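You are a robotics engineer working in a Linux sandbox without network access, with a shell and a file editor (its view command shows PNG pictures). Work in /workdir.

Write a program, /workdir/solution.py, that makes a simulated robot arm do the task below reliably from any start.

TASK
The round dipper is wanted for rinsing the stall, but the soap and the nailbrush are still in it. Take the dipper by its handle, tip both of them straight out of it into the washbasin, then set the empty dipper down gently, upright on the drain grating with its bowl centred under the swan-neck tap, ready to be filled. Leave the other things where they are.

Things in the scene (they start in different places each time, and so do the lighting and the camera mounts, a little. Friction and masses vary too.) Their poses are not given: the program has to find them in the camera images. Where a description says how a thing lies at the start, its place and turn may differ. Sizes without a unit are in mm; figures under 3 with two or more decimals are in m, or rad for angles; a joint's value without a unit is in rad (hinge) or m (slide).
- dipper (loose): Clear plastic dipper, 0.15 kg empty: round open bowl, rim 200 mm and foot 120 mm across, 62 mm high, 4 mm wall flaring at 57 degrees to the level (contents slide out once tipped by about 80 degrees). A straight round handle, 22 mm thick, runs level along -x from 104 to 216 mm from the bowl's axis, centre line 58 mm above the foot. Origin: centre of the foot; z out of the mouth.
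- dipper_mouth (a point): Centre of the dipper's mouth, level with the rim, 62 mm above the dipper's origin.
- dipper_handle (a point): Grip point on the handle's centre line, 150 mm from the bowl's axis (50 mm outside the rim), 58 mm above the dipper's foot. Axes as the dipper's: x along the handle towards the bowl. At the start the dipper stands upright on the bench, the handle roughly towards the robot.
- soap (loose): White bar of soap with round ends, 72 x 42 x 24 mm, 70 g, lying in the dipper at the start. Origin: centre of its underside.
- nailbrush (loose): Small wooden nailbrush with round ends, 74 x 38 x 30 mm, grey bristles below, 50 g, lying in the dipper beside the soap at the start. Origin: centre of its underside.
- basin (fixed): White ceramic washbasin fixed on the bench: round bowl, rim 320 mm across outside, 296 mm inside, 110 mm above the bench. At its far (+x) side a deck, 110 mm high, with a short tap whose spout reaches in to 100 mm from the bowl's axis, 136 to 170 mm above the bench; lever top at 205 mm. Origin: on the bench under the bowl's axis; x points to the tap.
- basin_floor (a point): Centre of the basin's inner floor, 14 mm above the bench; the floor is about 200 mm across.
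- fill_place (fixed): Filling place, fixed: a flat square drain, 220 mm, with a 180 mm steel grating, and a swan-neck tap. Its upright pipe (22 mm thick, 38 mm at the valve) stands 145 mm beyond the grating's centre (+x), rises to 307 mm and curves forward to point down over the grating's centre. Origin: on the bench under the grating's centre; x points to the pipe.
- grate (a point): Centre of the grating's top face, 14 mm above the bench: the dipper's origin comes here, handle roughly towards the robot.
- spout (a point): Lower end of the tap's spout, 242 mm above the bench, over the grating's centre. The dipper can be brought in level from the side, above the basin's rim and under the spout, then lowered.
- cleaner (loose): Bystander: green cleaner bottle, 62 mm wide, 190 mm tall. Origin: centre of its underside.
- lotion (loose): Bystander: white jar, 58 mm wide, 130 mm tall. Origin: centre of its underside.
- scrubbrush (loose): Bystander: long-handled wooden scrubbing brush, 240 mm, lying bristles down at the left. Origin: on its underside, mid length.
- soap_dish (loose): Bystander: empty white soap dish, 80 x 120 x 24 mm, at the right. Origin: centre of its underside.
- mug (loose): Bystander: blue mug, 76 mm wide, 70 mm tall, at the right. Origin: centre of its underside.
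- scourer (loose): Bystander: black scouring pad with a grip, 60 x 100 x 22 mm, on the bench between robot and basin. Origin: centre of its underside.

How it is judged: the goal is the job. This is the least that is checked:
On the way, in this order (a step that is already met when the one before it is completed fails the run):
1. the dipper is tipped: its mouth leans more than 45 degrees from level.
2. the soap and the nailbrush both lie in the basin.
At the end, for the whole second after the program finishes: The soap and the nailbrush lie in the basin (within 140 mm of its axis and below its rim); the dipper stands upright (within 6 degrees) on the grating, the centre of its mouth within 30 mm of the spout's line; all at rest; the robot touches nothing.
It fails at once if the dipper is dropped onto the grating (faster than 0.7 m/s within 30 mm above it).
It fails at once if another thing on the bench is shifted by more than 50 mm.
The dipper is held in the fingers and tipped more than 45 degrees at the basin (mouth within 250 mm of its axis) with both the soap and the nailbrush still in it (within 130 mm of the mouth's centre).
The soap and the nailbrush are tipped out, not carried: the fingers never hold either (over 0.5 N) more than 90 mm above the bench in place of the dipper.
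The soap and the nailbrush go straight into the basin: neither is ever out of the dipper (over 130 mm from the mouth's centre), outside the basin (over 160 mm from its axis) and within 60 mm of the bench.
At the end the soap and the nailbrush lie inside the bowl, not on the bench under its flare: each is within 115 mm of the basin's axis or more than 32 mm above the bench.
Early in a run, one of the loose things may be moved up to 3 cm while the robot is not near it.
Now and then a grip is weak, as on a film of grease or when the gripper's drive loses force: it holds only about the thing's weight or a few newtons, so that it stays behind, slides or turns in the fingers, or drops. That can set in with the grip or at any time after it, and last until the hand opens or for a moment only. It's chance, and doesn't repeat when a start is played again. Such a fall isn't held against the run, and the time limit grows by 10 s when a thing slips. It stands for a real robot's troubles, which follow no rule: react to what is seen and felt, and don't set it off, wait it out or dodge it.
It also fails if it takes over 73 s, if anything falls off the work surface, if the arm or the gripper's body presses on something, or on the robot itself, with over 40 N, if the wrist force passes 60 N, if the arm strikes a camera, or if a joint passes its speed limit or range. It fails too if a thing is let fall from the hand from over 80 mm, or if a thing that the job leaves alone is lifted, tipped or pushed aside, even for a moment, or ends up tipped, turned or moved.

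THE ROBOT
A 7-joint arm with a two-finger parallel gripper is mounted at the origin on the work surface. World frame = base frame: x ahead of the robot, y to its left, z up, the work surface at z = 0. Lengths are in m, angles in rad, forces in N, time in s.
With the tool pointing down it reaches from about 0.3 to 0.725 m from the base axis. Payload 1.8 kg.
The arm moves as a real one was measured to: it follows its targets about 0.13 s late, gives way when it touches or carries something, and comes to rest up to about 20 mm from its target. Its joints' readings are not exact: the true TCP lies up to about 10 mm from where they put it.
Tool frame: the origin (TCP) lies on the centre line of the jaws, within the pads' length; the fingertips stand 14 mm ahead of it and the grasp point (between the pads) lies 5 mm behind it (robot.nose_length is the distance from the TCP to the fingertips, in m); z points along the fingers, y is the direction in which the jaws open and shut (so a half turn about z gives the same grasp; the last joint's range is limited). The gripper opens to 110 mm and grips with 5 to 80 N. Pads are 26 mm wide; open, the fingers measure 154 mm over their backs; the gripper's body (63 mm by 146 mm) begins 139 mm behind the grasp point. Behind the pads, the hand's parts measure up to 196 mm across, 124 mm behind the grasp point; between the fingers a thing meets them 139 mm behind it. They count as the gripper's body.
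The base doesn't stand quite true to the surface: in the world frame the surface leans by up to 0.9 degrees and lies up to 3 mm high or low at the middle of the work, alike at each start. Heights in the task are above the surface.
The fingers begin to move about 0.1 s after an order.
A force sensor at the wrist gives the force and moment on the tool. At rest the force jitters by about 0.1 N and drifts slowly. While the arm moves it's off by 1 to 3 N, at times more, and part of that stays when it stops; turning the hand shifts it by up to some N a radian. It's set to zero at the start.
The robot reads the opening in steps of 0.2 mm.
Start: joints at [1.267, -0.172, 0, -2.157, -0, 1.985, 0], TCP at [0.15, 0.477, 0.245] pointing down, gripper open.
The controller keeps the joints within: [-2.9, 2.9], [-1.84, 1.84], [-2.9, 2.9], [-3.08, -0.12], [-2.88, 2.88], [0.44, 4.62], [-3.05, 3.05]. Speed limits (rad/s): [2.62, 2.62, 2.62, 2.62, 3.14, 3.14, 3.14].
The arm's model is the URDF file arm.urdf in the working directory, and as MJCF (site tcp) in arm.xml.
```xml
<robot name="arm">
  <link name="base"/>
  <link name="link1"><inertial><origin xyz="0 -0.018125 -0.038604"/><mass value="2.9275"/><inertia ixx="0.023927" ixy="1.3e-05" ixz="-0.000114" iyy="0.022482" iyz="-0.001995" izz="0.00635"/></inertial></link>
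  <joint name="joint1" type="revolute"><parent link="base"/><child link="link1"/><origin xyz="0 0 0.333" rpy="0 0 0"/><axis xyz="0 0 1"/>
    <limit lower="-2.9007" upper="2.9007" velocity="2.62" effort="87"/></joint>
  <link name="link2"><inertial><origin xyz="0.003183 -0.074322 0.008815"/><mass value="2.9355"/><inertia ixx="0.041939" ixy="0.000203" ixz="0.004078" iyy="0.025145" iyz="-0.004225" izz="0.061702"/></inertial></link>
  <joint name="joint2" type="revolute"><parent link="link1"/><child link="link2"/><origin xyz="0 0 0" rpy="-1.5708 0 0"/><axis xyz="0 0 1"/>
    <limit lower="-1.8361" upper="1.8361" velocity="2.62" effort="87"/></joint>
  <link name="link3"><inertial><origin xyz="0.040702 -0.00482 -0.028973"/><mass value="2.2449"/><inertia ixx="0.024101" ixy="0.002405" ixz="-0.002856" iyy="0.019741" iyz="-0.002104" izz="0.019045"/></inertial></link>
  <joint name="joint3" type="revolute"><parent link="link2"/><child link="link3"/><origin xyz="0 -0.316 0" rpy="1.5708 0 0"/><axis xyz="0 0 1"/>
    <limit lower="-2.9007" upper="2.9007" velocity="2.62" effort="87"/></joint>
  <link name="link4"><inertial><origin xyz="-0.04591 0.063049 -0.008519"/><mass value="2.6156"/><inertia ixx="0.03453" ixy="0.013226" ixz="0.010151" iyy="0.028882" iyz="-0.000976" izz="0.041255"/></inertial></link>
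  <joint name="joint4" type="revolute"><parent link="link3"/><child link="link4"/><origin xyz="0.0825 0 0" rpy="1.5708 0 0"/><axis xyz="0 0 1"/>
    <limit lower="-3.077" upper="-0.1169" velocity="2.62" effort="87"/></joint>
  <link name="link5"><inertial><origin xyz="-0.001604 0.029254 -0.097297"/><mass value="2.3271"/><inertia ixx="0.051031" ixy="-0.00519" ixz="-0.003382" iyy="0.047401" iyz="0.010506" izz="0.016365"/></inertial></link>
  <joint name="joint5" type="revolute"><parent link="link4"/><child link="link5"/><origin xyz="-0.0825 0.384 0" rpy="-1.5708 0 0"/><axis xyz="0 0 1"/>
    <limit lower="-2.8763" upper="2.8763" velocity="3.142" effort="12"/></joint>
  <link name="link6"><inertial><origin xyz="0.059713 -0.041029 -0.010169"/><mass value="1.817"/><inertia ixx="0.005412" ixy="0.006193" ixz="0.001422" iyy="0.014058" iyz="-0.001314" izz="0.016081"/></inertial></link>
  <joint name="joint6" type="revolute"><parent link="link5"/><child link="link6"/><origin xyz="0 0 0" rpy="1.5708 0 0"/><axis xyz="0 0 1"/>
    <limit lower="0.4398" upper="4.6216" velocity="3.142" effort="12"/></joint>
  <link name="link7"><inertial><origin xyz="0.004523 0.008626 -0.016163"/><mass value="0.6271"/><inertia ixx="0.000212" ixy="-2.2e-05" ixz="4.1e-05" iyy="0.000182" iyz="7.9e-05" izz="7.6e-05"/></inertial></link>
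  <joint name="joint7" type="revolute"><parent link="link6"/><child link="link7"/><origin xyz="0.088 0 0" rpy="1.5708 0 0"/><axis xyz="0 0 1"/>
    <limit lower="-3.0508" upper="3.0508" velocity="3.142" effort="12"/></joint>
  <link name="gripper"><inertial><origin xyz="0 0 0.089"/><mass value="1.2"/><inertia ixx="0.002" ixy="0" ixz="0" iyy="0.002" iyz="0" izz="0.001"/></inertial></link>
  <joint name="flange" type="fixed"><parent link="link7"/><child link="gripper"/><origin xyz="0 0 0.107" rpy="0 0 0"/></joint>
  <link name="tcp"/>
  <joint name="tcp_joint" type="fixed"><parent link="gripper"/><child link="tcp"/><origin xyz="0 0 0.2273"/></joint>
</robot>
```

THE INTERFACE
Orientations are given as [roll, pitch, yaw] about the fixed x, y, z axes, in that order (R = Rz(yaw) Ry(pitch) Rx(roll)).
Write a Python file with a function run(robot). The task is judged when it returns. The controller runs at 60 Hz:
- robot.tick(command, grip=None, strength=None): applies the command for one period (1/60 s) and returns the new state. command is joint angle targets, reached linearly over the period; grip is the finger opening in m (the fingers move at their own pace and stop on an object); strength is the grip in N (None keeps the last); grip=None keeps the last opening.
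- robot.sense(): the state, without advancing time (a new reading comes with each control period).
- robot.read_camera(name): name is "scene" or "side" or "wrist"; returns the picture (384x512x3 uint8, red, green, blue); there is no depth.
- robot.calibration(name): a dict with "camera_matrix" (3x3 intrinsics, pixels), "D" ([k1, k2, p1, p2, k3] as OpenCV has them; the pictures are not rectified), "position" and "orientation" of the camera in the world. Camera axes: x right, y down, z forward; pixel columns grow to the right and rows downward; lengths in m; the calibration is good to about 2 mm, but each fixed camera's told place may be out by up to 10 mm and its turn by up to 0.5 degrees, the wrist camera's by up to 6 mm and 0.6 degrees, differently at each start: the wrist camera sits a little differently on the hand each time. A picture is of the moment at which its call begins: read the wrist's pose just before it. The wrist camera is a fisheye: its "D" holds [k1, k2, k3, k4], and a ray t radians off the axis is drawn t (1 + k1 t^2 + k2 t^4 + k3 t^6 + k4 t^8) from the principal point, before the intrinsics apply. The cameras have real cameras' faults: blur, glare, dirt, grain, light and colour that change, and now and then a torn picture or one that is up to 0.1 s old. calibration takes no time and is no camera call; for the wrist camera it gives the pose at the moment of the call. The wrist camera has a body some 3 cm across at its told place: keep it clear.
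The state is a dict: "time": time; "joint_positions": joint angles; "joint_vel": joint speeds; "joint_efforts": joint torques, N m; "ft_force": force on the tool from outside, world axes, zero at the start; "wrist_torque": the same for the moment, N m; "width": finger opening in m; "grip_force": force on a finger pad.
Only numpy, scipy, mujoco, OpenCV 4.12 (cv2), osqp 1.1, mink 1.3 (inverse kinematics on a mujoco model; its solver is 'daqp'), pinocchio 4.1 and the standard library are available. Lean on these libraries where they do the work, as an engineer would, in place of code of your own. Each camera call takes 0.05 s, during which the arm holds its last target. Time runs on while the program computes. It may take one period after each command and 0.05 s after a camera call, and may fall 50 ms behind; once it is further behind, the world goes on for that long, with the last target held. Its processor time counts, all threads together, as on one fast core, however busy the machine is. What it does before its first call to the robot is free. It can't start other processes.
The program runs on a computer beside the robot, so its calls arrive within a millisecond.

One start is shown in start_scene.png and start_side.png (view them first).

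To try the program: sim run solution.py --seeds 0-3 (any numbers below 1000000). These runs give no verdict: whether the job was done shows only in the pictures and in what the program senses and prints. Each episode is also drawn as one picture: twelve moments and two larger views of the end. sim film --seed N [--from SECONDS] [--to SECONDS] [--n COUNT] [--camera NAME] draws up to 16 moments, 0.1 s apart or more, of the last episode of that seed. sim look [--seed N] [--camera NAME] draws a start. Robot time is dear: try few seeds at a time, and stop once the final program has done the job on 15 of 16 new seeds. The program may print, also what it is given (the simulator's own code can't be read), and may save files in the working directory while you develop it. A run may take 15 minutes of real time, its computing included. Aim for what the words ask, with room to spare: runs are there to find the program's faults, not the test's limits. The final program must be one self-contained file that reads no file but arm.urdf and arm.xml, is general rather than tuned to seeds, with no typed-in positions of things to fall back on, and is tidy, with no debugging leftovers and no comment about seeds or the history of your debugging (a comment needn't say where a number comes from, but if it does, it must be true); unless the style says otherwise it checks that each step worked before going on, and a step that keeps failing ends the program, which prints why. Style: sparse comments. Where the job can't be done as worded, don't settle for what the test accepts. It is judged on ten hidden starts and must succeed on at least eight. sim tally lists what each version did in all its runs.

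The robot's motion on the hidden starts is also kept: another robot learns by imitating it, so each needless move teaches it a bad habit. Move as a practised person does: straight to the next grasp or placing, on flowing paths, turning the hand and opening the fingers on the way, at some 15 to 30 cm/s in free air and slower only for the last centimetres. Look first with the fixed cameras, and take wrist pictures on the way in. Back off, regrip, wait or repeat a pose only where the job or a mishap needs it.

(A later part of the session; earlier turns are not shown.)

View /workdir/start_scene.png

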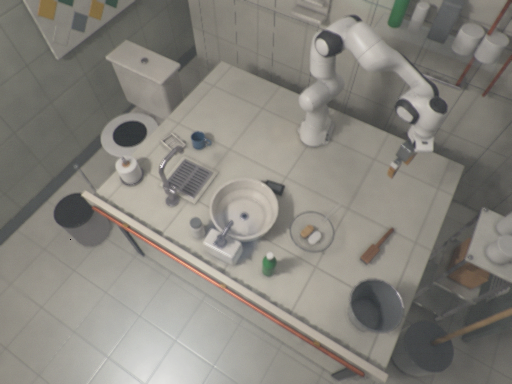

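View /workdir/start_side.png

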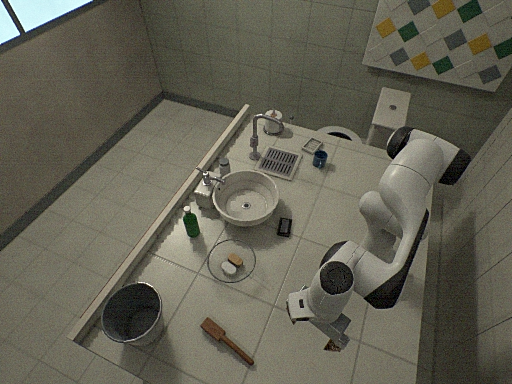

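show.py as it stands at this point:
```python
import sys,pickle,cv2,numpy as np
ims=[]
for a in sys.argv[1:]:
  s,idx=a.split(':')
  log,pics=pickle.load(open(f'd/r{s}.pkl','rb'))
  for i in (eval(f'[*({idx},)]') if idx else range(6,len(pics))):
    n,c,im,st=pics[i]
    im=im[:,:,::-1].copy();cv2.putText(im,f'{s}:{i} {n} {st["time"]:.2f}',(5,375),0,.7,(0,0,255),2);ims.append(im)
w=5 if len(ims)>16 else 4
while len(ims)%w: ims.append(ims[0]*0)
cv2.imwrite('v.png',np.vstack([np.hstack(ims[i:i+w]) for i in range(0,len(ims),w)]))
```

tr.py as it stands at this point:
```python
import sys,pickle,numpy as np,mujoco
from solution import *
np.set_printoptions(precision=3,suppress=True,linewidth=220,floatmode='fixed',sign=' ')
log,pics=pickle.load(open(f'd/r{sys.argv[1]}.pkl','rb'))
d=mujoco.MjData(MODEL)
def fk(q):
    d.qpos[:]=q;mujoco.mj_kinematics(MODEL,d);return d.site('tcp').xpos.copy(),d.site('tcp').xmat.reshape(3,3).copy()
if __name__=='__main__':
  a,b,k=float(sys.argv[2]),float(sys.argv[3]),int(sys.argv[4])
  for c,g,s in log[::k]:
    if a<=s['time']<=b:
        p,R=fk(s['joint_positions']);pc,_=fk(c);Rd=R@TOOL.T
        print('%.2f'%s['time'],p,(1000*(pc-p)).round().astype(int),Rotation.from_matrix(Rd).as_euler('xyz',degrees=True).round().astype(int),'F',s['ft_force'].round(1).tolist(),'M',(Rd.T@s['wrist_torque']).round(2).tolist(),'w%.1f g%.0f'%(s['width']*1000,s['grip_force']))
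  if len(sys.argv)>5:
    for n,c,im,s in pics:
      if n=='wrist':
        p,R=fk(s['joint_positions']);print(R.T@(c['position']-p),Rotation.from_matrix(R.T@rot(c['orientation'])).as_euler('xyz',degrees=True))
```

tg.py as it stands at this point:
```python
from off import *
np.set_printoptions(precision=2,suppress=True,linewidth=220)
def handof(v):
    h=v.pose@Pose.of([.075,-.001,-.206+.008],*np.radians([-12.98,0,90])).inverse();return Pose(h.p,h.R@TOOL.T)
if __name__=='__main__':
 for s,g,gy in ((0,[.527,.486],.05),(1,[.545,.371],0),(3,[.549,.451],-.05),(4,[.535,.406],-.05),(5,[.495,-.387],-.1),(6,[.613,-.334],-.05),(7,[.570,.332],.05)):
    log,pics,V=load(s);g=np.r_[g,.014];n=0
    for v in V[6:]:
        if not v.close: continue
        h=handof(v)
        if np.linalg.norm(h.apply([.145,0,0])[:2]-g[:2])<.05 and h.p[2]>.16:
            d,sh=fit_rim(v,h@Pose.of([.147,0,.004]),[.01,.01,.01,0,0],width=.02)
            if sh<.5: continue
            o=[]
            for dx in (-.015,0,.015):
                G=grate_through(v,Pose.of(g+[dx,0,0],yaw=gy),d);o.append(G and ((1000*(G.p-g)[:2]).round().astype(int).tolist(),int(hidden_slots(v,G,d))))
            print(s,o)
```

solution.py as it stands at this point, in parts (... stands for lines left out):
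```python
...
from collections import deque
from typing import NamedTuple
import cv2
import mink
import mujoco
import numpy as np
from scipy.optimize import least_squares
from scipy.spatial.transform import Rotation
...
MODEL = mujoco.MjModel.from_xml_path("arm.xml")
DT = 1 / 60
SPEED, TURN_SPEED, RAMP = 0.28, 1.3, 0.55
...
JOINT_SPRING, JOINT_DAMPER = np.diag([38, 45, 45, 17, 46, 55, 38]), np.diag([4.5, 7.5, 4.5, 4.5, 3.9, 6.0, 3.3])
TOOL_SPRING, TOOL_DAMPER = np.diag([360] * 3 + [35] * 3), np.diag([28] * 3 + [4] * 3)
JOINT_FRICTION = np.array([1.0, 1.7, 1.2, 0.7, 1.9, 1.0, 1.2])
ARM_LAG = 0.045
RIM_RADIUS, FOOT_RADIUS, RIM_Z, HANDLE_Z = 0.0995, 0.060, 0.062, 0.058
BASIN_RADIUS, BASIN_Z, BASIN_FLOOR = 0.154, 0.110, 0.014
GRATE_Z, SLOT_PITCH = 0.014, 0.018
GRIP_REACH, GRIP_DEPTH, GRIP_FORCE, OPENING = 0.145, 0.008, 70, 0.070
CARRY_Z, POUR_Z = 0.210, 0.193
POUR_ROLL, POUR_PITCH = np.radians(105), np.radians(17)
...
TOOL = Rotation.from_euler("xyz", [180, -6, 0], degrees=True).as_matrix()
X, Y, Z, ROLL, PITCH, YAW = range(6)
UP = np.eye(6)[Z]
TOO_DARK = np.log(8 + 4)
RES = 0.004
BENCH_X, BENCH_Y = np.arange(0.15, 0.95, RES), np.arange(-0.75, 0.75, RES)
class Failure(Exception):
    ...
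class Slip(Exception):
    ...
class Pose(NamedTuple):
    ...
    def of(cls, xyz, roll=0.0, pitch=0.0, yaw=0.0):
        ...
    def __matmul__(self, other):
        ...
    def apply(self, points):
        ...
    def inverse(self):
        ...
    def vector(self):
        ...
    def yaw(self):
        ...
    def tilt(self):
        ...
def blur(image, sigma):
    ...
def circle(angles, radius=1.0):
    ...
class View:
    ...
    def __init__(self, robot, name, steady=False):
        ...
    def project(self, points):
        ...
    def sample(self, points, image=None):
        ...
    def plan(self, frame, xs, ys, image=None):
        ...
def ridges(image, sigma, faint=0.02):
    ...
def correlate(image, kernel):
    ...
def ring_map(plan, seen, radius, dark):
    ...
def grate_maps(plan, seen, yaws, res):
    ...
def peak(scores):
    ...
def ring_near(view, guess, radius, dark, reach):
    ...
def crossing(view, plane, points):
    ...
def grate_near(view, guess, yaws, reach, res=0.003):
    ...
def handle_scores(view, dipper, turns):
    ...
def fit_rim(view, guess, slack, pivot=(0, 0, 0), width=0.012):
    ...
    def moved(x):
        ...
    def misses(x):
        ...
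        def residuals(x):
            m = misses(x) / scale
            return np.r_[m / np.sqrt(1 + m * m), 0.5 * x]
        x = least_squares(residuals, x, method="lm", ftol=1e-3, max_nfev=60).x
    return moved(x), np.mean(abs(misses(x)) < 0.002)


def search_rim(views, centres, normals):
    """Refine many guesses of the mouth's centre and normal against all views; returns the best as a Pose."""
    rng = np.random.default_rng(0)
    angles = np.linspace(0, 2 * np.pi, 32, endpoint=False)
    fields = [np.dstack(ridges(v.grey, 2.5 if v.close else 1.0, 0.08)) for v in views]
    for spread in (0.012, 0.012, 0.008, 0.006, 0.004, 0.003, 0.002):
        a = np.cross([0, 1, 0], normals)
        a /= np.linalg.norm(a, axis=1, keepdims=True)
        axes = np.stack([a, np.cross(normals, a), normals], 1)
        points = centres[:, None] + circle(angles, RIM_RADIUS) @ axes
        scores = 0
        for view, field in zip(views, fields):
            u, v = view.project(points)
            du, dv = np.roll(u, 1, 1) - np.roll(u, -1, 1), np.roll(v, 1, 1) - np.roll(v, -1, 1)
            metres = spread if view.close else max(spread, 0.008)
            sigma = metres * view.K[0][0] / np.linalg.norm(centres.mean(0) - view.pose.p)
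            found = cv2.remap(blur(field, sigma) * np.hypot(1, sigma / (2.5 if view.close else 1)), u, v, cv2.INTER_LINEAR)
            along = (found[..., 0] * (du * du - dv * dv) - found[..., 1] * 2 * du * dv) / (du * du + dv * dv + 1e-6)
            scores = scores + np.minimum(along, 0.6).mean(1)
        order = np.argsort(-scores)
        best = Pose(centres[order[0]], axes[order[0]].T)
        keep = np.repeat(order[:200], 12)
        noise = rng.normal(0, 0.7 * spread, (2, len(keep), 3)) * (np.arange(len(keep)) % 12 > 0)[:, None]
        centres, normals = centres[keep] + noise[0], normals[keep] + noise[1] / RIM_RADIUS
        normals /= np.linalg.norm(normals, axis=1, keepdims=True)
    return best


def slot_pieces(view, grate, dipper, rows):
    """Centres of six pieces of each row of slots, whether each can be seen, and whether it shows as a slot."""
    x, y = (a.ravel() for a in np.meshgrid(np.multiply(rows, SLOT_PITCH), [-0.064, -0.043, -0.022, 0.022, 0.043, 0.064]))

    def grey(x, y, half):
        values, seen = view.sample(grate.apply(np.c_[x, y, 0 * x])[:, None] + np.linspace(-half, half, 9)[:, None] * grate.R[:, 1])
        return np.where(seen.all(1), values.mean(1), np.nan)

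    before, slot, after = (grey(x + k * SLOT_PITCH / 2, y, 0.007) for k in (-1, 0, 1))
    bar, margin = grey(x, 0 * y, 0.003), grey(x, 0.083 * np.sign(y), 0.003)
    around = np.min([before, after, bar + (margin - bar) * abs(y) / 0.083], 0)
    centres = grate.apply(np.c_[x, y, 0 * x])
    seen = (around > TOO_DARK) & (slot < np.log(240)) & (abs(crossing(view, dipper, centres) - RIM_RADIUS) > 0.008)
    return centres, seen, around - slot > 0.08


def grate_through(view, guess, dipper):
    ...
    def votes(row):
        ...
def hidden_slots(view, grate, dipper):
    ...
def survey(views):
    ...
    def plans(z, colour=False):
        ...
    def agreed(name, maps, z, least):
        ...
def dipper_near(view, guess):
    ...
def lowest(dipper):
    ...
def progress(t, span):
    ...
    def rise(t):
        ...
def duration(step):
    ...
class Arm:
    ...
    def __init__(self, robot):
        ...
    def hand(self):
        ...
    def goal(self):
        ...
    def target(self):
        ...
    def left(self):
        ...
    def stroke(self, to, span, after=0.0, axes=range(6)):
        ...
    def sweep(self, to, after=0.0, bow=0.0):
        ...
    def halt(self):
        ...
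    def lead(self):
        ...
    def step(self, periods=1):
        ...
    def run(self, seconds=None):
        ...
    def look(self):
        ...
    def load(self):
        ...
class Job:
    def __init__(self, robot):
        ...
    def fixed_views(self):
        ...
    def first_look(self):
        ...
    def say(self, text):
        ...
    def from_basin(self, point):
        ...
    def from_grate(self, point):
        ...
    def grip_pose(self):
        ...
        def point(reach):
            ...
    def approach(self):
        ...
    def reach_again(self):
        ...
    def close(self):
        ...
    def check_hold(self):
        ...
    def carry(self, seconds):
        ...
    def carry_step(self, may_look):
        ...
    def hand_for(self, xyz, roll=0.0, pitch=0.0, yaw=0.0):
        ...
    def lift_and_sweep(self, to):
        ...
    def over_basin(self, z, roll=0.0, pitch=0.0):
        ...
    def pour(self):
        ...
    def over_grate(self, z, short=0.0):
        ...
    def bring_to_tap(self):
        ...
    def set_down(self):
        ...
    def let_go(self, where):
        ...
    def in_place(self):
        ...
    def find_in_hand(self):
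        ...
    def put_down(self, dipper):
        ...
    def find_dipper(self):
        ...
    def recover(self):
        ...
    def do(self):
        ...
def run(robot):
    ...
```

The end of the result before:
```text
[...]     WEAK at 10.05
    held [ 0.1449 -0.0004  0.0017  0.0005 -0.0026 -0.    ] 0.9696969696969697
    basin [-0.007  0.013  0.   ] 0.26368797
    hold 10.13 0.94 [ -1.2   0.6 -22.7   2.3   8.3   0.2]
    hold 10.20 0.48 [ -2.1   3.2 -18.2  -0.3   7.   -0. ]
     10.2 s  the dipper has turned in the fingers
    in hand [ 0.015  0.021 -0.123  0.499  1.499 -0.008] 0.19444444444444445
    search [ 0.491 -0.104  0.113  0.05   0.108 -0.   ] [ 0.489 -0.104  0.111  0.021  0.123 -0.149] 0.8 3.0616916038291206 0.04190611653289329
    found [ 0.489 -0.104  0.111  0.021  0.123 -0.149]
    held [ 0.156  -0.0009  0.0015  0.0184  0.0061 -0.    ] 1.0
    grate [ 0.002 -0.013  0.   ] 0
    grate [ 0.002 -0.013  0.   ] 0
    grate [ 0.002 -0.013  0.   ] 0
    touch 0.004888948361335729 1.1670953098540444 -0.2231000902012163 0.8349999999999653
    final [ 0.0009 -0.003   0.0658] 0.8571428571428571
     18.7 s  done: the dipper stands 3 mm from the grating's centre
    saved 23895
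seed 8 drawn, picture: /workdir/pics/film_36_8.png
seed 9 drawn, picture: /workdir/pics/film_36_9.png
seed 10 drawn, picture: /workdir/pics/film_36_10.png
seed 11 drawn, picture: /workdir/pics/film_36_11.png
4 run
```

```bash
cd /workdir; python show.py 8:9,10,11,12,13,14,15,16 9:10,11,12,13,14,15,16,17,18,21,24,25; python tr.py 8 3.4 8 5; python tr.py 9 3.8 8 5
```

View /workdir/v.png

```text
3.48 [ 0.443  0.316  0.054] [ 2 -1  6] [  0   0 -28] F [-0.6, 4.4, -0.3] M [0.09, 0.18, -0.02] w55.7 g0
3.56 [ 0.443  0.316  0.054] [ 2 -1  6] [  0   0 -28] F [-0.6, 4.5, -0.2] M [0.07, 0.21, -0.04] w24.5 g0
3.64 [ 0.443  0.316  0.054] [ 2 -1  6] [  0   0 -28] F [-0.6, 4.5, -0.2] M [0.1, 0.18, -0.03] w20.4 g5
3.77 [ 0.443  0.316  0.054] [ 1 -2 10] [  0   0 -28] F [-0.4, 4.4, -0.2] M [0.07, 0.18, -0.04] w20.4 g5
3.86 [ 0.443  0.316  0.055] [-1 -3 22] [  0   0 -28] F [-0.0, 4.0, -1.9] M [0.04, 0.21, -0.03] w20.4 g5
3.94 [ 0.444  0.317  0.058] [-3 -3 33] [  0   0 -28] F [0.4, 4.3, -2.9] M [0.1, 0.14, -0.05] w20.4 g5
4.03 [ 0.444  0.316  0.065] [-4 -2 43] [  0   0 -28] F [-0.4, 5.0, -3.0] M [0.11, 0.19, -0.02] w20.4 g5
4.16 [ 0.445  0.313  0.088] [-6  1 52] [  0   0 -28] F [-0.5, 4.4, -3.5] M [0.14, 0.26, -0.0] w20.4 g5
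4.24 [ 0.445  0.312  0.108] [-6  3 49] [  0   0 -28] F [-0.7, 3.9, -2.9] M [0.11, 0.23, -0.01] w20.5 g5
4.33 [ 0.445  0.311  0.130] [-7  3 44] [  0   0 -28] F [0.5, 4.5, -1.9] M [0.11, 0.25, -0.04] w20.5 g5
4.41 [ 0.445  0.310  0.151] [-11  -5  38] [  0   0 -28] F [1.3, 4.2, -2.4] M [0.27, -0.27, -0.01] w20.7 g5
4.54 [ 0.442  0.305  0.179] [-22 -29  23] [  0   0 -28] F [0.2, 6.8, -1.2] M [0.39, 0.36, 0.02] w20.8 g5
4.62 [ 0.439  0.295  0.191] [-29 -40  13] [  0   0 -27] F [0.7, 6.7, -0.3] M [0.52, 0.4, 0.04] w20.8 g5
4.71 [ 0.433  0.278  0.197] [-32 -46   5] [  0   0 -26] F [0.2, 6.9, -1.0] M [0.63, 0.32, 0.05] w21.0 g5
4.79 [ 0.425  0.255  0.199] [-30 -44   0] [  0   0 -25] F [0.0, 6.3, -0.8] M [0.57, 0.31, 0.08] w21.1 g5
4.97 [ 0.406  0.201  0.197] [-11 -16   3] [  0   0 -22] F [-1.5, 2.8, -0.8] M [0.1, 0.14, 0.0] w21.0 g5
5.06 [ 0.399  0.187  0.197] [12 29 -2] [  0   0 -21] F [-3.2, -2.1, -2.1] M [-0.95, 0.12, -0.16] w20.8 g5
5.14 [ 0.399  0.190  0.198] [  7  18   2] [  0   0 -21] F [-1.3, 3.0, -0.7] M [-0.35, 0.23, -0.11] w21.0 g5
5.35 [ 0.402  0.198  0.197] [ 2  8  3] [  0   0 -21] F [-1.8, 4.3, 0.6] M [-0.08, 0.42, -0.08] w20.8 g5
5.43 [ 0.403  0.198  0.197] [-1 11 -2] [  0   0 -21] F [-1.4, 3.7, 1.3] M [-0.15, 0.36, -0.08] w20.8 g5
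5.52 [ 0.402  0.199  0.197] [ -4  14 -10] [  0   0 -21] F [-0.7, 3.0, 1.2] M [-0.26, 0.21, -0.1] w21.0 g5
5.60 [ 0.399  0.203  0.195] [ -5  16 -17] [  0   0 -21] F [-1.6, 2.9, 3.8] M [-0.41, 0.36, -0.13] w21.0 g5
5.68 [ 0.395  0.209  0.190] [ -7  16 -24] [  0   0 -21] F [-1.9, 3.3, 3.2] M [-0.39, 0.34, -0.14] w21.3 g5
5.77 [ 0.390  0.217  0.182] [ -7  15 -27] [  0   0 -21] F [-1.3, 3.6, 1.6] M [-0.31, 0.26, -0.14] w21.6 g5
5.85 [ 0.384  0.225  0.170] [ -6  14 -25] [  0   0 -21] F [-1.1, 3.7, 1.5] M [-0.17, 0.24, -0.12] w21.3 g5
5.93 [ 0.378  0.232  0.156] [ -5  13 -22] [  0   0 -21] F [-1.0, 3.9, 0.5] M [-0.08, 0.28, -0.1] w21.0 g5
6.02 [ 0.372  0.239  0.143] [ -4  12 -20] [  0   0 -21] F [-0.8, 3.9, -0.0] M [-0.1, 0.27, -0.1] w21.0 g5
6.10 [ 0.366  0.245  0.131] [ -2  10 -19] [  0   0 -21] F [-2.0, 4.1, 0.5] M [-0.09, 0.31, -0.13] w21.1 g5
6.18 [ 0.362  0.250  0.120] [  1   7 -19] [  0   0 -21] F [-1.7, 5.0, 0.2] M [-0.1, 0.35, -0.12] w21.1 g5
6.27 [ 0.359  0.253  0.109] [  3   5 -19] [  0   0 -21] F [-2.2, 5.0, 0.1] M [-0.08, 0.37, -0.12] w21.1 g5
6.35 [ 0.358  0.255  0.099] [  5   2 -19] [  0   0 -21] F [-1.0, 5.5, -0.3] M [-0.03, 0.38, -0.09] w21.0 g5
6.43 [ 0.357  0.256  0.088] [  6   1 -20] [  0   0 -21] F [-1.6, 4.4, 0.2] M [-0.01, 0.35, -0.08] w20.7 g5
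6.52 [ 0.357  0.257  0.077] [  6   1 -17] [  0   0 -21] F [-1.0, 4.0, -0.0] M [0.01, 0.32, -0.07] w20.5 g5
6.60 [ 0.357  0.257  0.067] [  6   0 -12] [  0   0 -21] F [-0.8, 4.5, -0.4] M [0.03, 0.3, -0.04] w20.5 g5
6.68 [ 0.356  0.258  0.059] [ 6  0 -6] [  0   0 -21] F [-1.2, 4.8, -1.9] M [0.03, 0.35, -0.04] w20.4 g5
6.77 [ 0.356  0.258  0.053] [ 6  0  0] [  0   1 -21] F [-2.2, 4.8, 1.5] M [-0.02, 0.47, -0.07] w20.4 g5
6.85 [ 0.356  0.259  0.052] [ 6 -1  2] [  0   1 -21] F [-2.0, 4.2, 2.1] M [-0.1, 0.42, -0.11] w20.5 g5
6.93 [ 0.356  0.259  0.052] [ 4 -2  5] [  0   1 -21] F [-1.8, 4.2, 2.7] M [-0.14, 0.44, -0.11] w20.5 g5
7.02 [ 0.356  0.259  0.052] [ 4 -2  4] [  0   1 -21] F [-1.6, 4.5, 3.4] M [0.02, 0.32, -0.02] w18.1 g70
7.10 [ 0.356  0.259  0.052] [ 4 -2  4] [  0   0 -21] F [-0.4, 4.9, 0.2] M [0.19, 0.11, -0.03] w23.1 g0
7.18 [ 0.357  0.258  0.052] [ 3 -1  4] [  0   0 -21] F [-0.8, 4.2, -0.4] M [0.1, 0.2, -0.03] w48.8 g0
7.27 [ 0.357  0.258  0.052] [ 3 -1  4] [  0   0 -21] F [-0.7, 3.9, -0.9] M [0.05, 0.21, -0.03] w58.1 g0
7.40 [ 0.357  0.258  0.052] [ 3 -1  4] [  0   0 -21] F [-1.0, 4.0, -0.5] M [0.07, 0.2, -0.03] w59.9 g0
7.48 [ 0.357  0.258  0.052] [ 3  1  2] [  0   0 -21] F [-0.7, 4.3, -0.3] M [0.09, 0.19, -0.05] w59.9 g0
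7.57 [ 0.357  0.258  0.052] [ 4  4  0] [  0   0 -21] F [-0.6, 4.3, -0.0] M [0.12, 0.16, -0.01] w59.9 g0
7.65 [ 0.357  0.258  0.052] [ 4  5 -1] [  0   0 -21] F [-0.8, 4.4, -0.1] M [0.12, 0.18, -0.03] w59.9 g0
7.73 [ 0.357  0.258  0.052] [ 4  5  0] [  0   0 -21] F [-0.7, 4.3, -0.1] M [0.08, 0.19, -0.03] w59.9 g0
7.82 [ 0.357  0.258  0.052] [ 3  4  0] [  0   0 -21] F [-0.7, 4.3, 0.0] M [0.1, 0.19, -0.03] w59.9 g0
7.90 [ 0.357  0.258  0.052] [ 3  2  2] [  0   0 -21] F [-0.6, 4.1, -0.3] M [0.08, 0.17, -0.03] w59.9 g0
7.98 [ 0.358  0.259  0.052] [ 3  1  2] [  0   0 -21] F [-0.6, 4.4, -0.1] M [0.11, 0.2, -0.04] w59.9 g0
3.82 [ 0.314  0.288  0.089] [-2  4 57] [-1  0 -5] F [-1.7, -1.5, -4.7] M [0.05, 0.66, 0.02] w18.1 g70
3.90 [ 0.315  0.286  0.109] [-2  6 54] [-1  0 -6] F [-2.1, -1.8, -3.6] M [0.06, 0.66, 0.03] w18.1 g70
3.98 [ 0.316  0.286  0.132] [-4  4 49] [-1  0 -6] F [-1.0, -0.9, -2.7] M [0.09, 0.56, 0.03] w18.1 g70
4.07 [ 0.318  0.286  0.155] [-6 -7 41] [ 0  0 -5] F [-0.8, -0.3, -1.2] M [0.18, 0.08, 0.05] w20.4 g5
4.25 [ 0.317  0.276  0.193] [-15 -41  11] [ 0  0 -5] F [-1.4, 1.9, 0.2] M [0.66, 0.31, 0.13] w21.0 g5
4.33 [ 0.315  0.261  0.202] [-16 -50   1] [ 0  0 -6] F [-2.9, 2.3, 1.2] M [0.67, 0.65, 0.15] w21.0 g5
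4.42 [ 0.312  0.238  0.203] [-15 -49  -3] [ 0  0 -6] F [-1.6, 1.5, -0.6] M [0.26, 0.43, 0.08] w20.8 g5
4.50 [ 0.309  0.211  0.200] [-12 -42   0] [ 0  0 -6] F [-2.3, -0.2, -0.6] M [0.13, 0.29, 0.05] w20.8 g5
4.63 [ 0.308  0.172  0.198] [ -5 -35   5] [ 0  0 -6] F [-1.7, -0.4, -0.3] M [0.31, 0.07, 0.11] w21.1 g5
4.72 [ 0.308  0.152  0.198] [  0 -39   3] [ 0  0 -7] F [-1.3, -0.6, 0.1] M [0.39, 0.33, 0.1] w21.0 g5
4.80 [ 0.312  0.130  0.200] [  5 -39   2] [ 0  0 -7] F [-2.0, -0.6, -0.5] M [0.52, 0.3, 0.15] w21.1 g5
4.88 [ 0.318  0.107  0.201] [  9 -38  -1] [ 0  0 -7] F [-2.6, 0.1, 1.0] M [0.31, 0.37, 0.09] w21.0 g5
5.02 [ 0.328  0.071  0.200] [ 18 -44  -3] [ 0  0 -7] F [-1.8, -1.0, 0.1] M [0.54, 0.42, 0.12] w22.0 g5
5.15 [ 0.334  0.039  0.199] [-1 12  1] [ 0  0 -8] F [-5.2, -4.7, 5.0] M [-0.07, 1.41, 0.14] w25.2 g5
5.23 [ 0.334  0.037  0.199] [  0  17   1] [ 0  0 -7] F [-4.3, -2.1, 2.9] M [0.18, 1.04, 0.11] w25.7 g5
5.42 [ 0.333  0.049  0.199] [ 4  0  1] [ 0  0 -6] F [-1.3, 0.2, -1.5] M [0.48, 0.28, 0.17] w23.6 g5
5.51 [ 0.332  0.050  0.199] [13 -5 -1] [-1  0 -6] F [-3.6, -0.2, 0.6] M [0.43, 0.67, 0.13] w23.6 g5
5.59 [ 0.334  0.049  0.198] [22 -9 -5] [ 0  1 -7] F [-6.4, 0.3, 3.8] M [0.55, 1.43, 0.16] w23.7 g5
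5.67 [ 0.336  0.047  0.199] [ 31 -15 -14] [ 0  2 -7] F [-8.2, 0.8, 5.1] M [0.65, 1.79, 0.16] w23.9 g5
5.76 [ 0.341  0.042  0.199] [ 35 -18 -23] [ 0  4 -7] F [-7.4, 0.9, 6.1] M [0.62, 1.71, 0.17] w24.0 g5
5.84 [ 0.348  0.034  0.196] [ 31 -17 -27] [ 0  7 -7] F [-6.5, 1.0, 5.5] M [0.48, 1.54, 0.17] w23.7 g5
5.92 [ 0.356  0.025  0.189] [ 23 -12 -24] [ 0 11 -7] F [-5.7, -0.3, 6.3] M [0.25, 1.35, 0.15] w23.0 g5
6.01 [ 0.362  0.016  0.181] [ 13  -7 -19] [ 0 14 -7] F [-7.1, 0.3, 17.4] M [0.57, 3.24, 0.2] w21.4 g14
6.09 [ 0.360  0.012  0.176] [ -6   5 -15] [ 0 17 -6] F [-9.4, -0.7, 19.9] M [0.93, 4.62, 0.44] w16.8 g73
6.17 [ 0.356  0.013  0.173] [ 4 -2  5] [ 0 19 -6] F [-6.1, -1.0, 7.2] M [-0.15, 2.03, 0.07] w21.7 g13
6.26 [ 0.357  0.013  0.171] [ 8 -4 -3] [ 0 18 -6] F [-2.3, -1.6, 2.0] M [-0.16, -0.19, 0.06] w47.9 g1
6.34 [ 0.362  0.013  0.169] [ 4 -4 -3] [ 0 17 -6] F [-2.0, -1.0, 0.3] M [0.06, -0.52, 0.06] w57.8 g0
7.04 [ 0.365  0.013  0.165] [-3 -5  3] [ 0 16 -6] F [-1.8, -1.2, -0.0] M [0.04, -0.45, 0.06] w59.9 g0
7.12 [ 0.365  0.013  0.165] [-11  -6  11] [ 0 16 -6] F [-0.7, -1.5, -0.7] M [0.03, -0.51, 0.06] w59.9 g0
7.21 [ 0.366  0.012  0.166] [-19 -13  21] [ 0 14 -6] F [0.2, -1.2, -1.2] M [0.12, -0.56, 0.07] w59.9 g0
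7.29 [ 0.366  0.008  0.171] [-21 -26  26] [ 0 12 -6] F [0.1, -0.5, -1.8] M [0.27, -0.44, 0.08] w59.9 g0
7.38 [ 0.363 -0.001  0.180] [-14 -31  25] [ 0  8 -7] F [-0.9, -0.9, -0.8] M [0.22, -0.2, 0.05] w59.9 g0
7.46 [ 0.361 -0.014  0.193] [  0 -27  18] [ 0  5 -7] F [-3.1, -0.9, 0.5] M [0.02, 0.09, 0.04] w59.9 g0
7.54 [ 0.361 -0.027  0.206] [  9 -13   6] [ 0  2 -7] F [-3.8, -2.5, 0.6] M [-0.08, 0.22, 0.02] w59.9 g0
7.62 [ 0.362 -0.036  0.215] [ 9  0 -4] [ 0  0 -6] F [-3.8, -2.3, 1.1] M [-0.21, 0.24, 0.01] w59.9 g0
7.71 [ 0.363 -0.038  0.217] [ 6  5 -5] [ 0 -1 -6] F [-1.9, -1.2, 0.5] M [0.01, 0.21, 0.03] w59.9 g0
```

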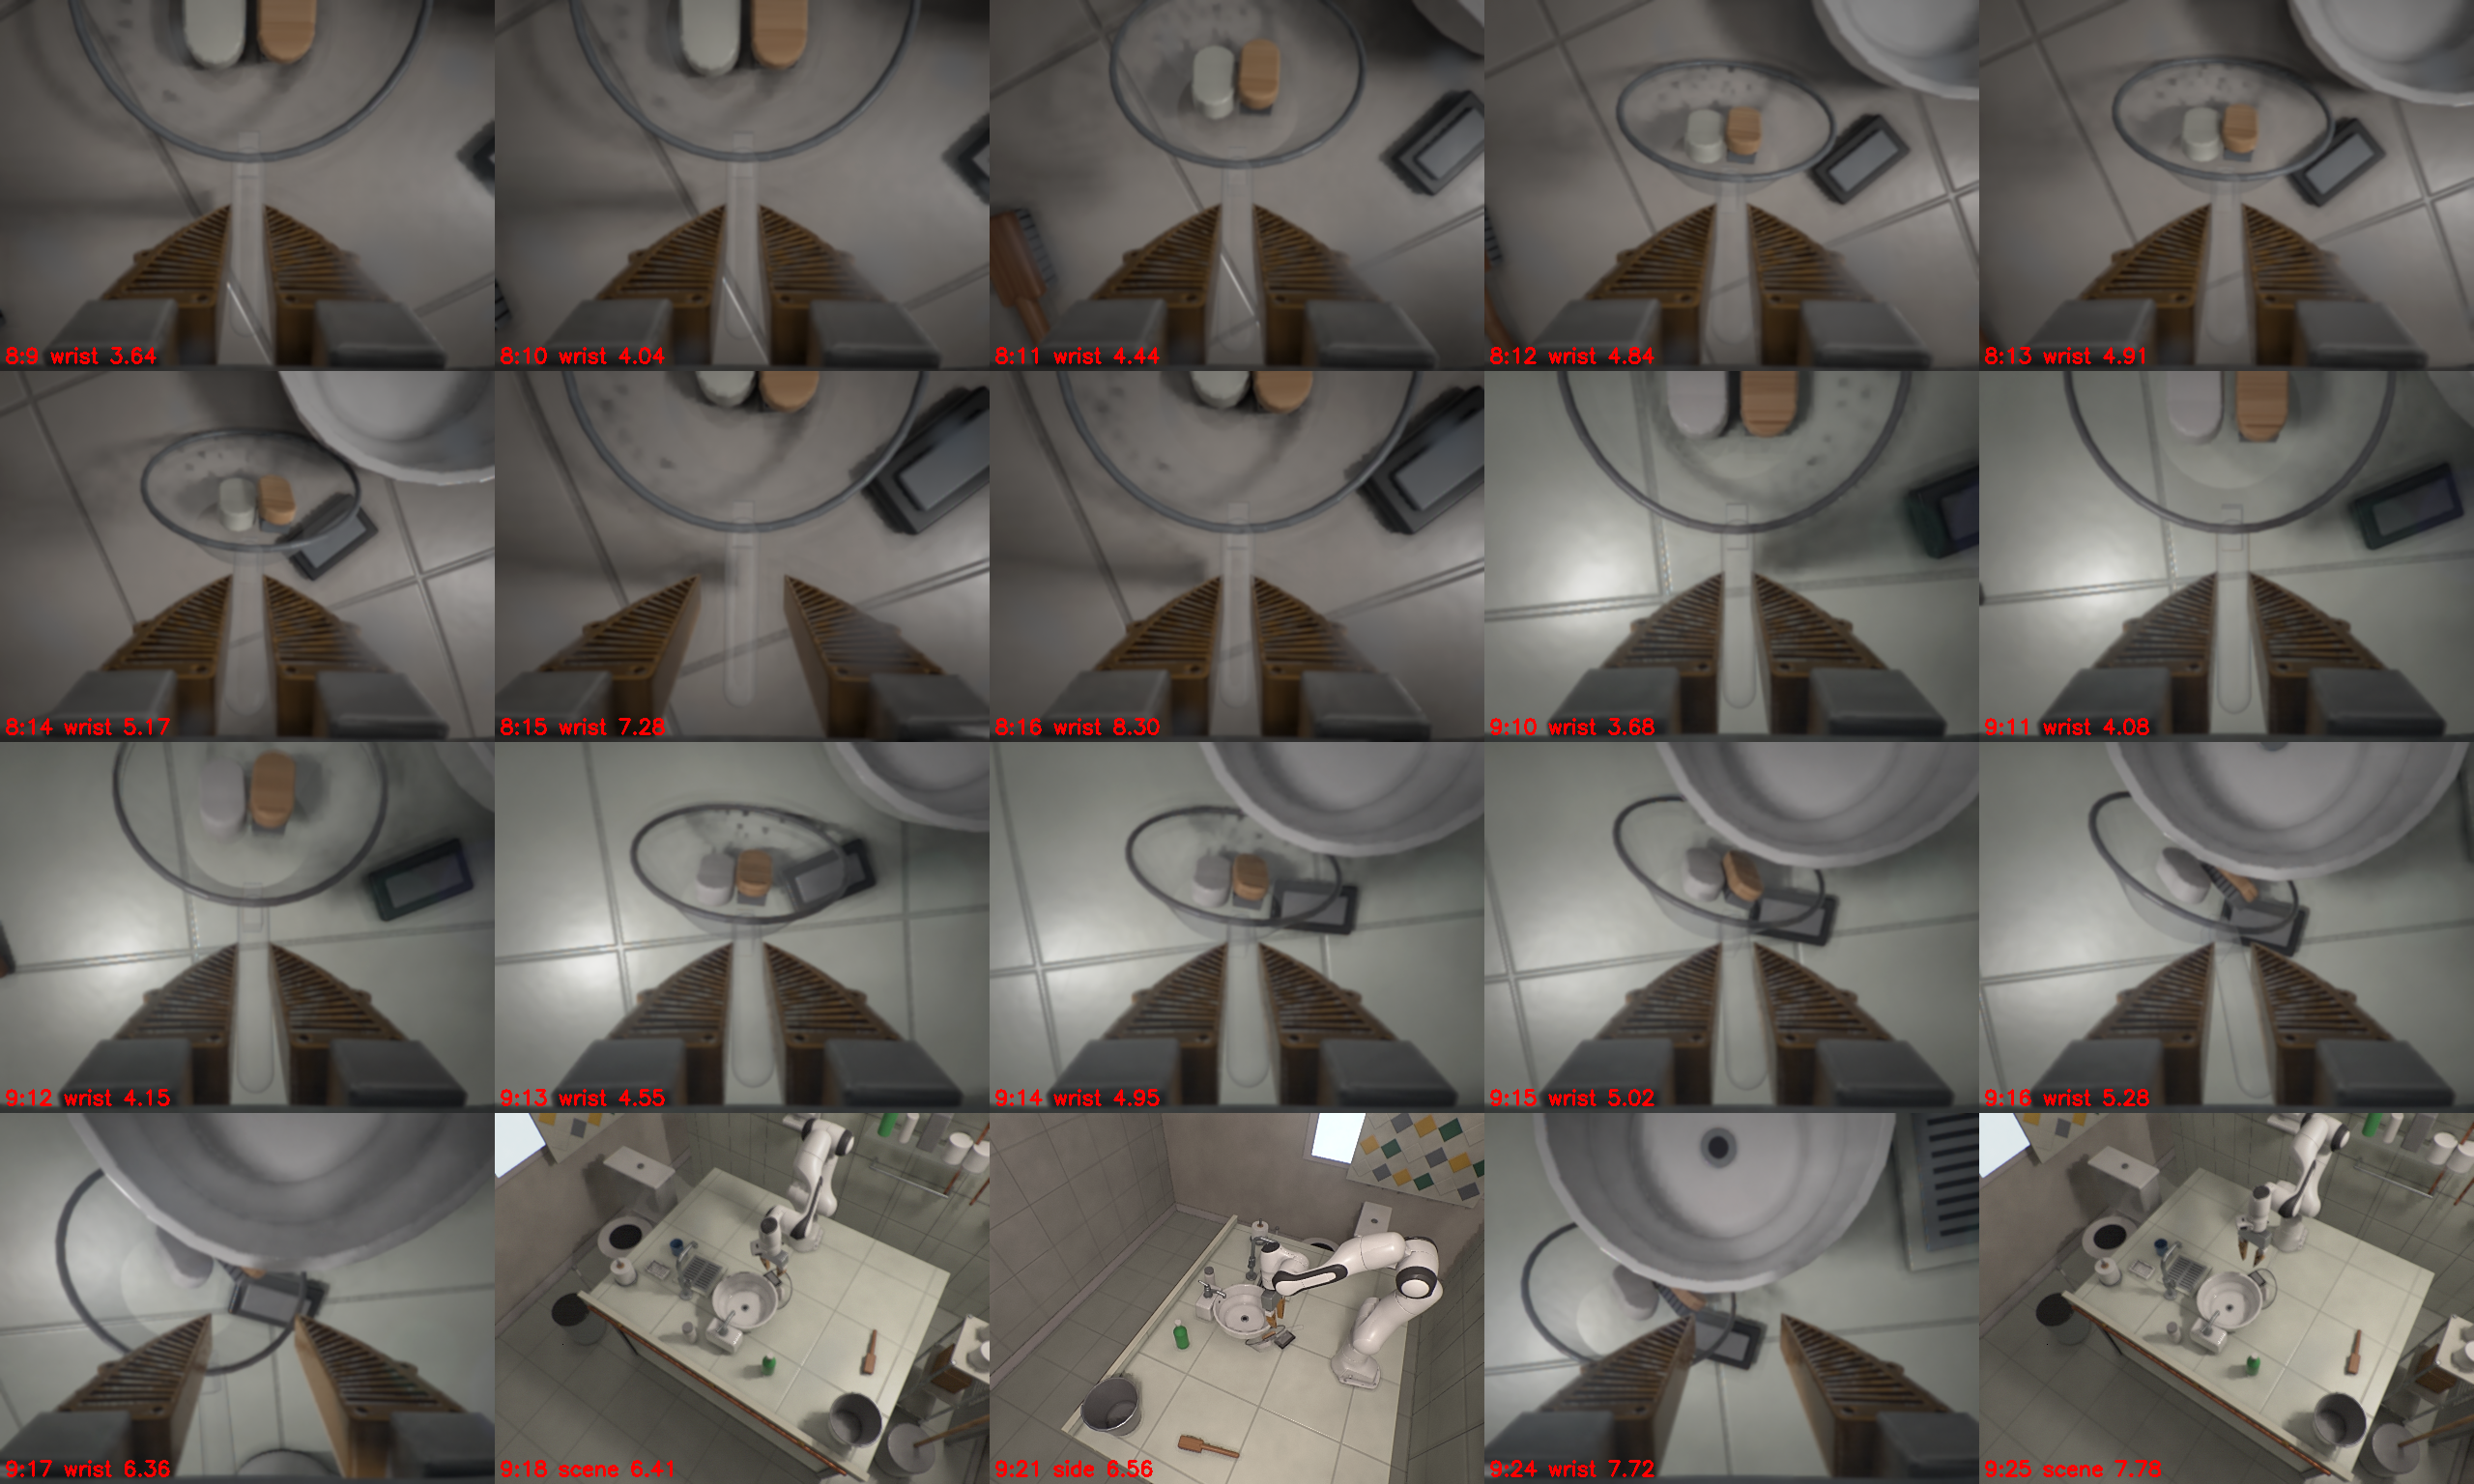

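```bash
cd /workdir; python - <<'E'
s=open('solution.py').read()
def rep(a,b,new):
    global s
    i=s.index(a);j=s.index(b,i) if b else len(s);s=s[:i]+new+s[j:]
rep("def search_rim","def slot_pieces",'''def rim_scores(view, centres, axes, spread=0.0):
    """How well a dark rim shows for many poses of the mouth at once; spread widens the match."""
    sigma = 2.5 if view.close else 1.0
    field = np.dstack(ridges(view.grey, sigma, 0.08))
    if spread:
        wide = spread * view.K[0][0] / np.linalg.norm(centres.mean(0) - view.pose.p)
        field = blur(field, wide) * np.float32(np.hypot(1, wide / sigma))
    points = centres[:, None] + circle(np.radians(np.arange(0, 360, 9.0)), RIM_RADIUS) @ axes.transpose(0, 2, 1)
    found, seen = view.sample(points, field)
    du, dv = (np.roll(a, 1, 1) - np.roll(a, -1, 1) for a in view.project(points))
    along = (found[..., 0] * (du * du - dv * dv) - found[..., 1] * 2 * du * dv) / (du * du + dv * dv + 1e-6)
    return (np.clip(along / 0.5, -0.3, 1) * seen).sum(1) / np.maximum(seen.sum(1), 16)


def turned_in_hand(view, hand, held, pitches, rolls=(0.0,), slides=(0.0,)):
    """Scores for a held dipper that has pivoted between the pads, rolled or slid, and the best such pose."""
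    pitch, roll, slide = (a.ravel() for a in np.meshgrid(pitches, rolls, slides, indexing="ij"))
    pivots = Rotation.from_euler("y", pitch[:, None]).as_matrix()
    centres = hand.apply(np.einsum("nij,nj->ni", pivots, held.p + slide[:, None] * held.R[:, 0]))
    axes = hand.R @ pivots @ held.R @ Rotation.from_euler("x", roll[:, None]).as_matrix()
    scores = rim_scores(view, centres, axes)
    return scores, Pose(centres[scores.argmax()], axes[scores.argmax()])


def search_rim(views, around, rng):
    """The pose of a rim lying anyhow near a place, by refining the best of many guesses against all views."""
    centres = np.c_[around[:2] + rng.normal(0, 0.06, (15000, 2)), rng.uniform(0.05, 0.15, 15000)]
    normals = rng.normal([0, 0, 1], [0.35, 0.35, 0], (15000, 3))
    for spread in (0.012, 0.012, 0.008, 0.006, 0.004, 0.003, 0.002):
        normals /= np.linalg.norm(normals, axis=1, keepdims=True)
        forward = np.cross([0, 1, 0], normals)
        forward /= np.linalg.norm(forward, axis=1, keepdims=True)
        axes = np.stack([forward, np.cross(normals, forward), normals], -1)
        scores = sum(rim_scores(v, centres, axes, spread if v.close else max(spread, 0.008)) for v in views)
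        # The basin's floor is a ring of the same size, but lower.
        order = np.argsort(5 * (centres[:, Z] < 0.045) - scores)
        best = Pose(centres[order[0]], axes[order[0]])
        keep = np.repeat(order[:200], 12)
        noise = rng.normal(0, 0.7 * spread, (2, len(keep), 3)) * (np.arange(len(keep)) % 12 > 0)[:, None]
        centres, normals = centres[keep] + noise[0], normals[keep] + noise[1] / RIM_RADIUS
    return best


''')
open('solution.py','w').write(s)
E
cat > tt.py <<'E'
from tg import *
import sys,time
P=np.radians(np.arange(-15,70,1.))
for s in map(int,sys.argv[1:]):
    log,pics,V=load(s);held=None;o=''
    for v,p in zip(V,pics):
        if not v.close: continue
        if not .012<p[3]['width']<.026: held=None;continue
        h=handof(v)
        if held is None:
            d,sh=fit_rim(v,Pose.of(h.apply([.145,0,.004]),yaw=h.yaw),[.01,.01,.008,0,0],width=.02);held=h.inverse()@d;o+='\n  |'
        t=time.time();sc,_=turned_in_hand(v,h,held,P);t=time.time()-t
        o+=' %.1f:%d(%d/%d)'%(p[3]['time'],np.degrees(P[sc.argmax()]),100*sc.max(),100*sc[abs(P-.02)<.09].max())
    print(s,round(t,3),o)
E
python tt.py 1 2 3 5 7 8 9 10 11
```

```text
1 0.003 
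  | 5.7:-1(89/89) 6.2:0(89/89) 6.6:1(96/96) 7.0:0(87/87) 7.5:1(73/73) 7.5:1(81/81) 8.0:3(83/83) 8.2:5(70/70) 8.7:10(76/74) 9.1:1(81/81) 9.5:6(82/82) 10.0:6(89/89) 10.4:0(91/91) 10.9:0(93/93) 11.3:0(91/91) 11.8:3(77/77) 12.2:2(81/81) 12.7:10(69/66) 13.1:6(79/79) 13.4:6(84/84) 13.5:8(72/72) 13.7:9(73/69)
2 0.002 
  | 5.4:3(66/66) 5.8:3(67/67) 6.2:3(74/74) 6.7:3(85/85) 7.0:13(49/48) 7.0:13(59/57) 7.1:13(78/69) 8.2:11(70/61)
3 0.003 
  | 5.3:0(97/97) 5.8:2(95/95) 6.2:2(96/96) 6.7:2(67/67) 7.1:2(77/77) 7.6:-2(66/66) 8.0:3(84/84) 8.4:-1(82/82) 8.9:5(80/80) 9.3:1(89/89) 9.7:0(93/93) 10.2:0(90/90) 10.7:1(94/94) 11.1:1(70/70) 11.6:-2(80/80) 12.0:-3(94/94) 12.4:-2(98/98) 12.9:-3(95/95) 13.0:-3(94/94) 13.1:-3(91/91)
5 0.002 
  | 3.3:6(87/87) 3.7:8(91/82) 4.1:6(92/92) 4.5:8(93/85) 4.9:7(89/86) 5.3:7(99/99) 5.6:7(99/98) 6.0:8(69/67) 6.4:5(68/68) 6.8:-2(77/77) 7.2:2(51/51) 7.6:10(58/53) 8.0:7(68/62) 8.2:7(68/63) 8.6:9(65/60) 8.9:-8(54/52) 9.3:-2(75/75) 9.8:8(74/68) 9.8:8(74/74) 10.2:-2(78/78) 10.6:0(77/77) 10.8:7(72/70) 10.9:-2(70/70) 11.0:-2(72/72) 11.4:-2(72/72) 11.8:7(71/69)
7 0.002 
  | 5.4:-2(81/81) 5.8:3(80/80) 6.2:2(73/73) 6.6:2(86/86) 7.0:2(96/96) 7.2:0(86/86) 7.6:3(80/80) 8.0:-1(87/87) 8.4:5(75/75) 8.8:3(86/86) 9.2:2(82/82) 9.6:3(76/76) 9.8:3(76/76) 10.2:3(76/76) 10.6:-3(63/63) 11.0:7(73/72) 11.4:-2(80/80) 11.8:-4(88/88) 12.2:-2(89/89) 12.3:-2(92/92) 12.4:-2(95/95) 12.5:-2(94/94) 12.9:-2(92/92) 13.3:1(92/92)
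8 0.002 
  | 3.6:0(85/85) 4.0:3(82/82) 4.4:33(77/31) 4.8:51(51/9) 4.9:50(51/4) 5.2:52(57/13)
  | 8.3:0(81/81) 8.7:2(72/72) 9.1:2(70/70) 9.5:2(70/70) 9.9:2(74/74) 10.2:8(74/72) 10.6:4(94/94) 11.0:3(96/96) 11.4:3(97/97) 11.8:1(97/97) 12.2:-2(75/75) 12.6:2(71/71) 12.8:4(72/72) 13.2:3(71/71) 13.6:5(71/71) 14.0:5(72/72) 14.4:6(69/69) 14.8:5(67/67) 15.2:7(67/67) 15.4:5(64/64) 15.6:5(62/62) 15.7:6(61/61) 16.1:6(62/62) 16.4:6(65/65)
9 0.002 
  | 3.3:0(87/87) 3.7:3(90/90) 4.1:9(88/74) 4.2:25(82/51) 4.5:52(48/5) 5.0:50(32/8) 5.0:41(20/18) 5.3:-14(15/7)
10 0.002 
  | 5.3:2(99/99) 5.7:5(99/99) 6.1:4(100/100) 6.5:5(93/93) 6.9:4(96/96) 7.3:8(78/46) 7.3:7(54/54) 7.4:-11(40/27) 7.5:6(40/40) 7.7:35(36/27)
  | 11.0:-1(79/79) 11.4:2(81/81) 11.5:2(87/87) 11.9:2(94/94)
  | 18.6:0(92/92) 19.0:-1(66/66) 19.1:0(60/60) 19.5:2(67/67) 19.9:3(69/69) 20.0:3(70/70) 20.3:3(82/82)
  | 26.1:-14(31/23) 26.5:-14(37/19) 26.7:-12(20/17) 27.1:68(15/12) 27.5:69(14/10) 27.9:8(19/15) 28.3:69(13/11) 28.7:16(21/13) 29.1:9(13/11) 29.3:9(15/10) 29.7:6(23/23) 30.1:69(10/9) 30.5:69(13/2) 30.6:69(12/4) 30.9:69(14/9) 31.4:69(15/7) 31.8:69(10/8) 31.9:-7(13/12) 32.0:66(14/11) 32.1:68(15/8) 32.2:69(16/9) 32.6:69(21/12) 33.0:9(15/13)
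11 0.002 
  | 3.7:2(98/98) 4.1:4(98/98) 4.5:3(99/99) 4.9:5(93/93) 5.3:4(86/86) 5.7:5(89/89) 6.0:5(92/92) 6.4:4(98/98) 6.8:5(95/95) 7.2:4(96/96) 7.6:3(78/78) 8.0:-1(100/100) 8.4:-2(99/99) 8.5:-2(99/99) 8.9:-2(100/100) 9.3:-1(88/88) 9.7:1(98/98) 10.1:9(79/74) 10.2:18(50/45) 10.5:14(26/17)
  | 14.0:1(96/96) 14.4:2(93/93) 14.8:3(94/94) 15.2:3(98/98) 15.6:2(98/98) 15.7:3(97/97) 15.8:2(97/97) 16.2:2(98/98) 16.6:2(96/96)
```

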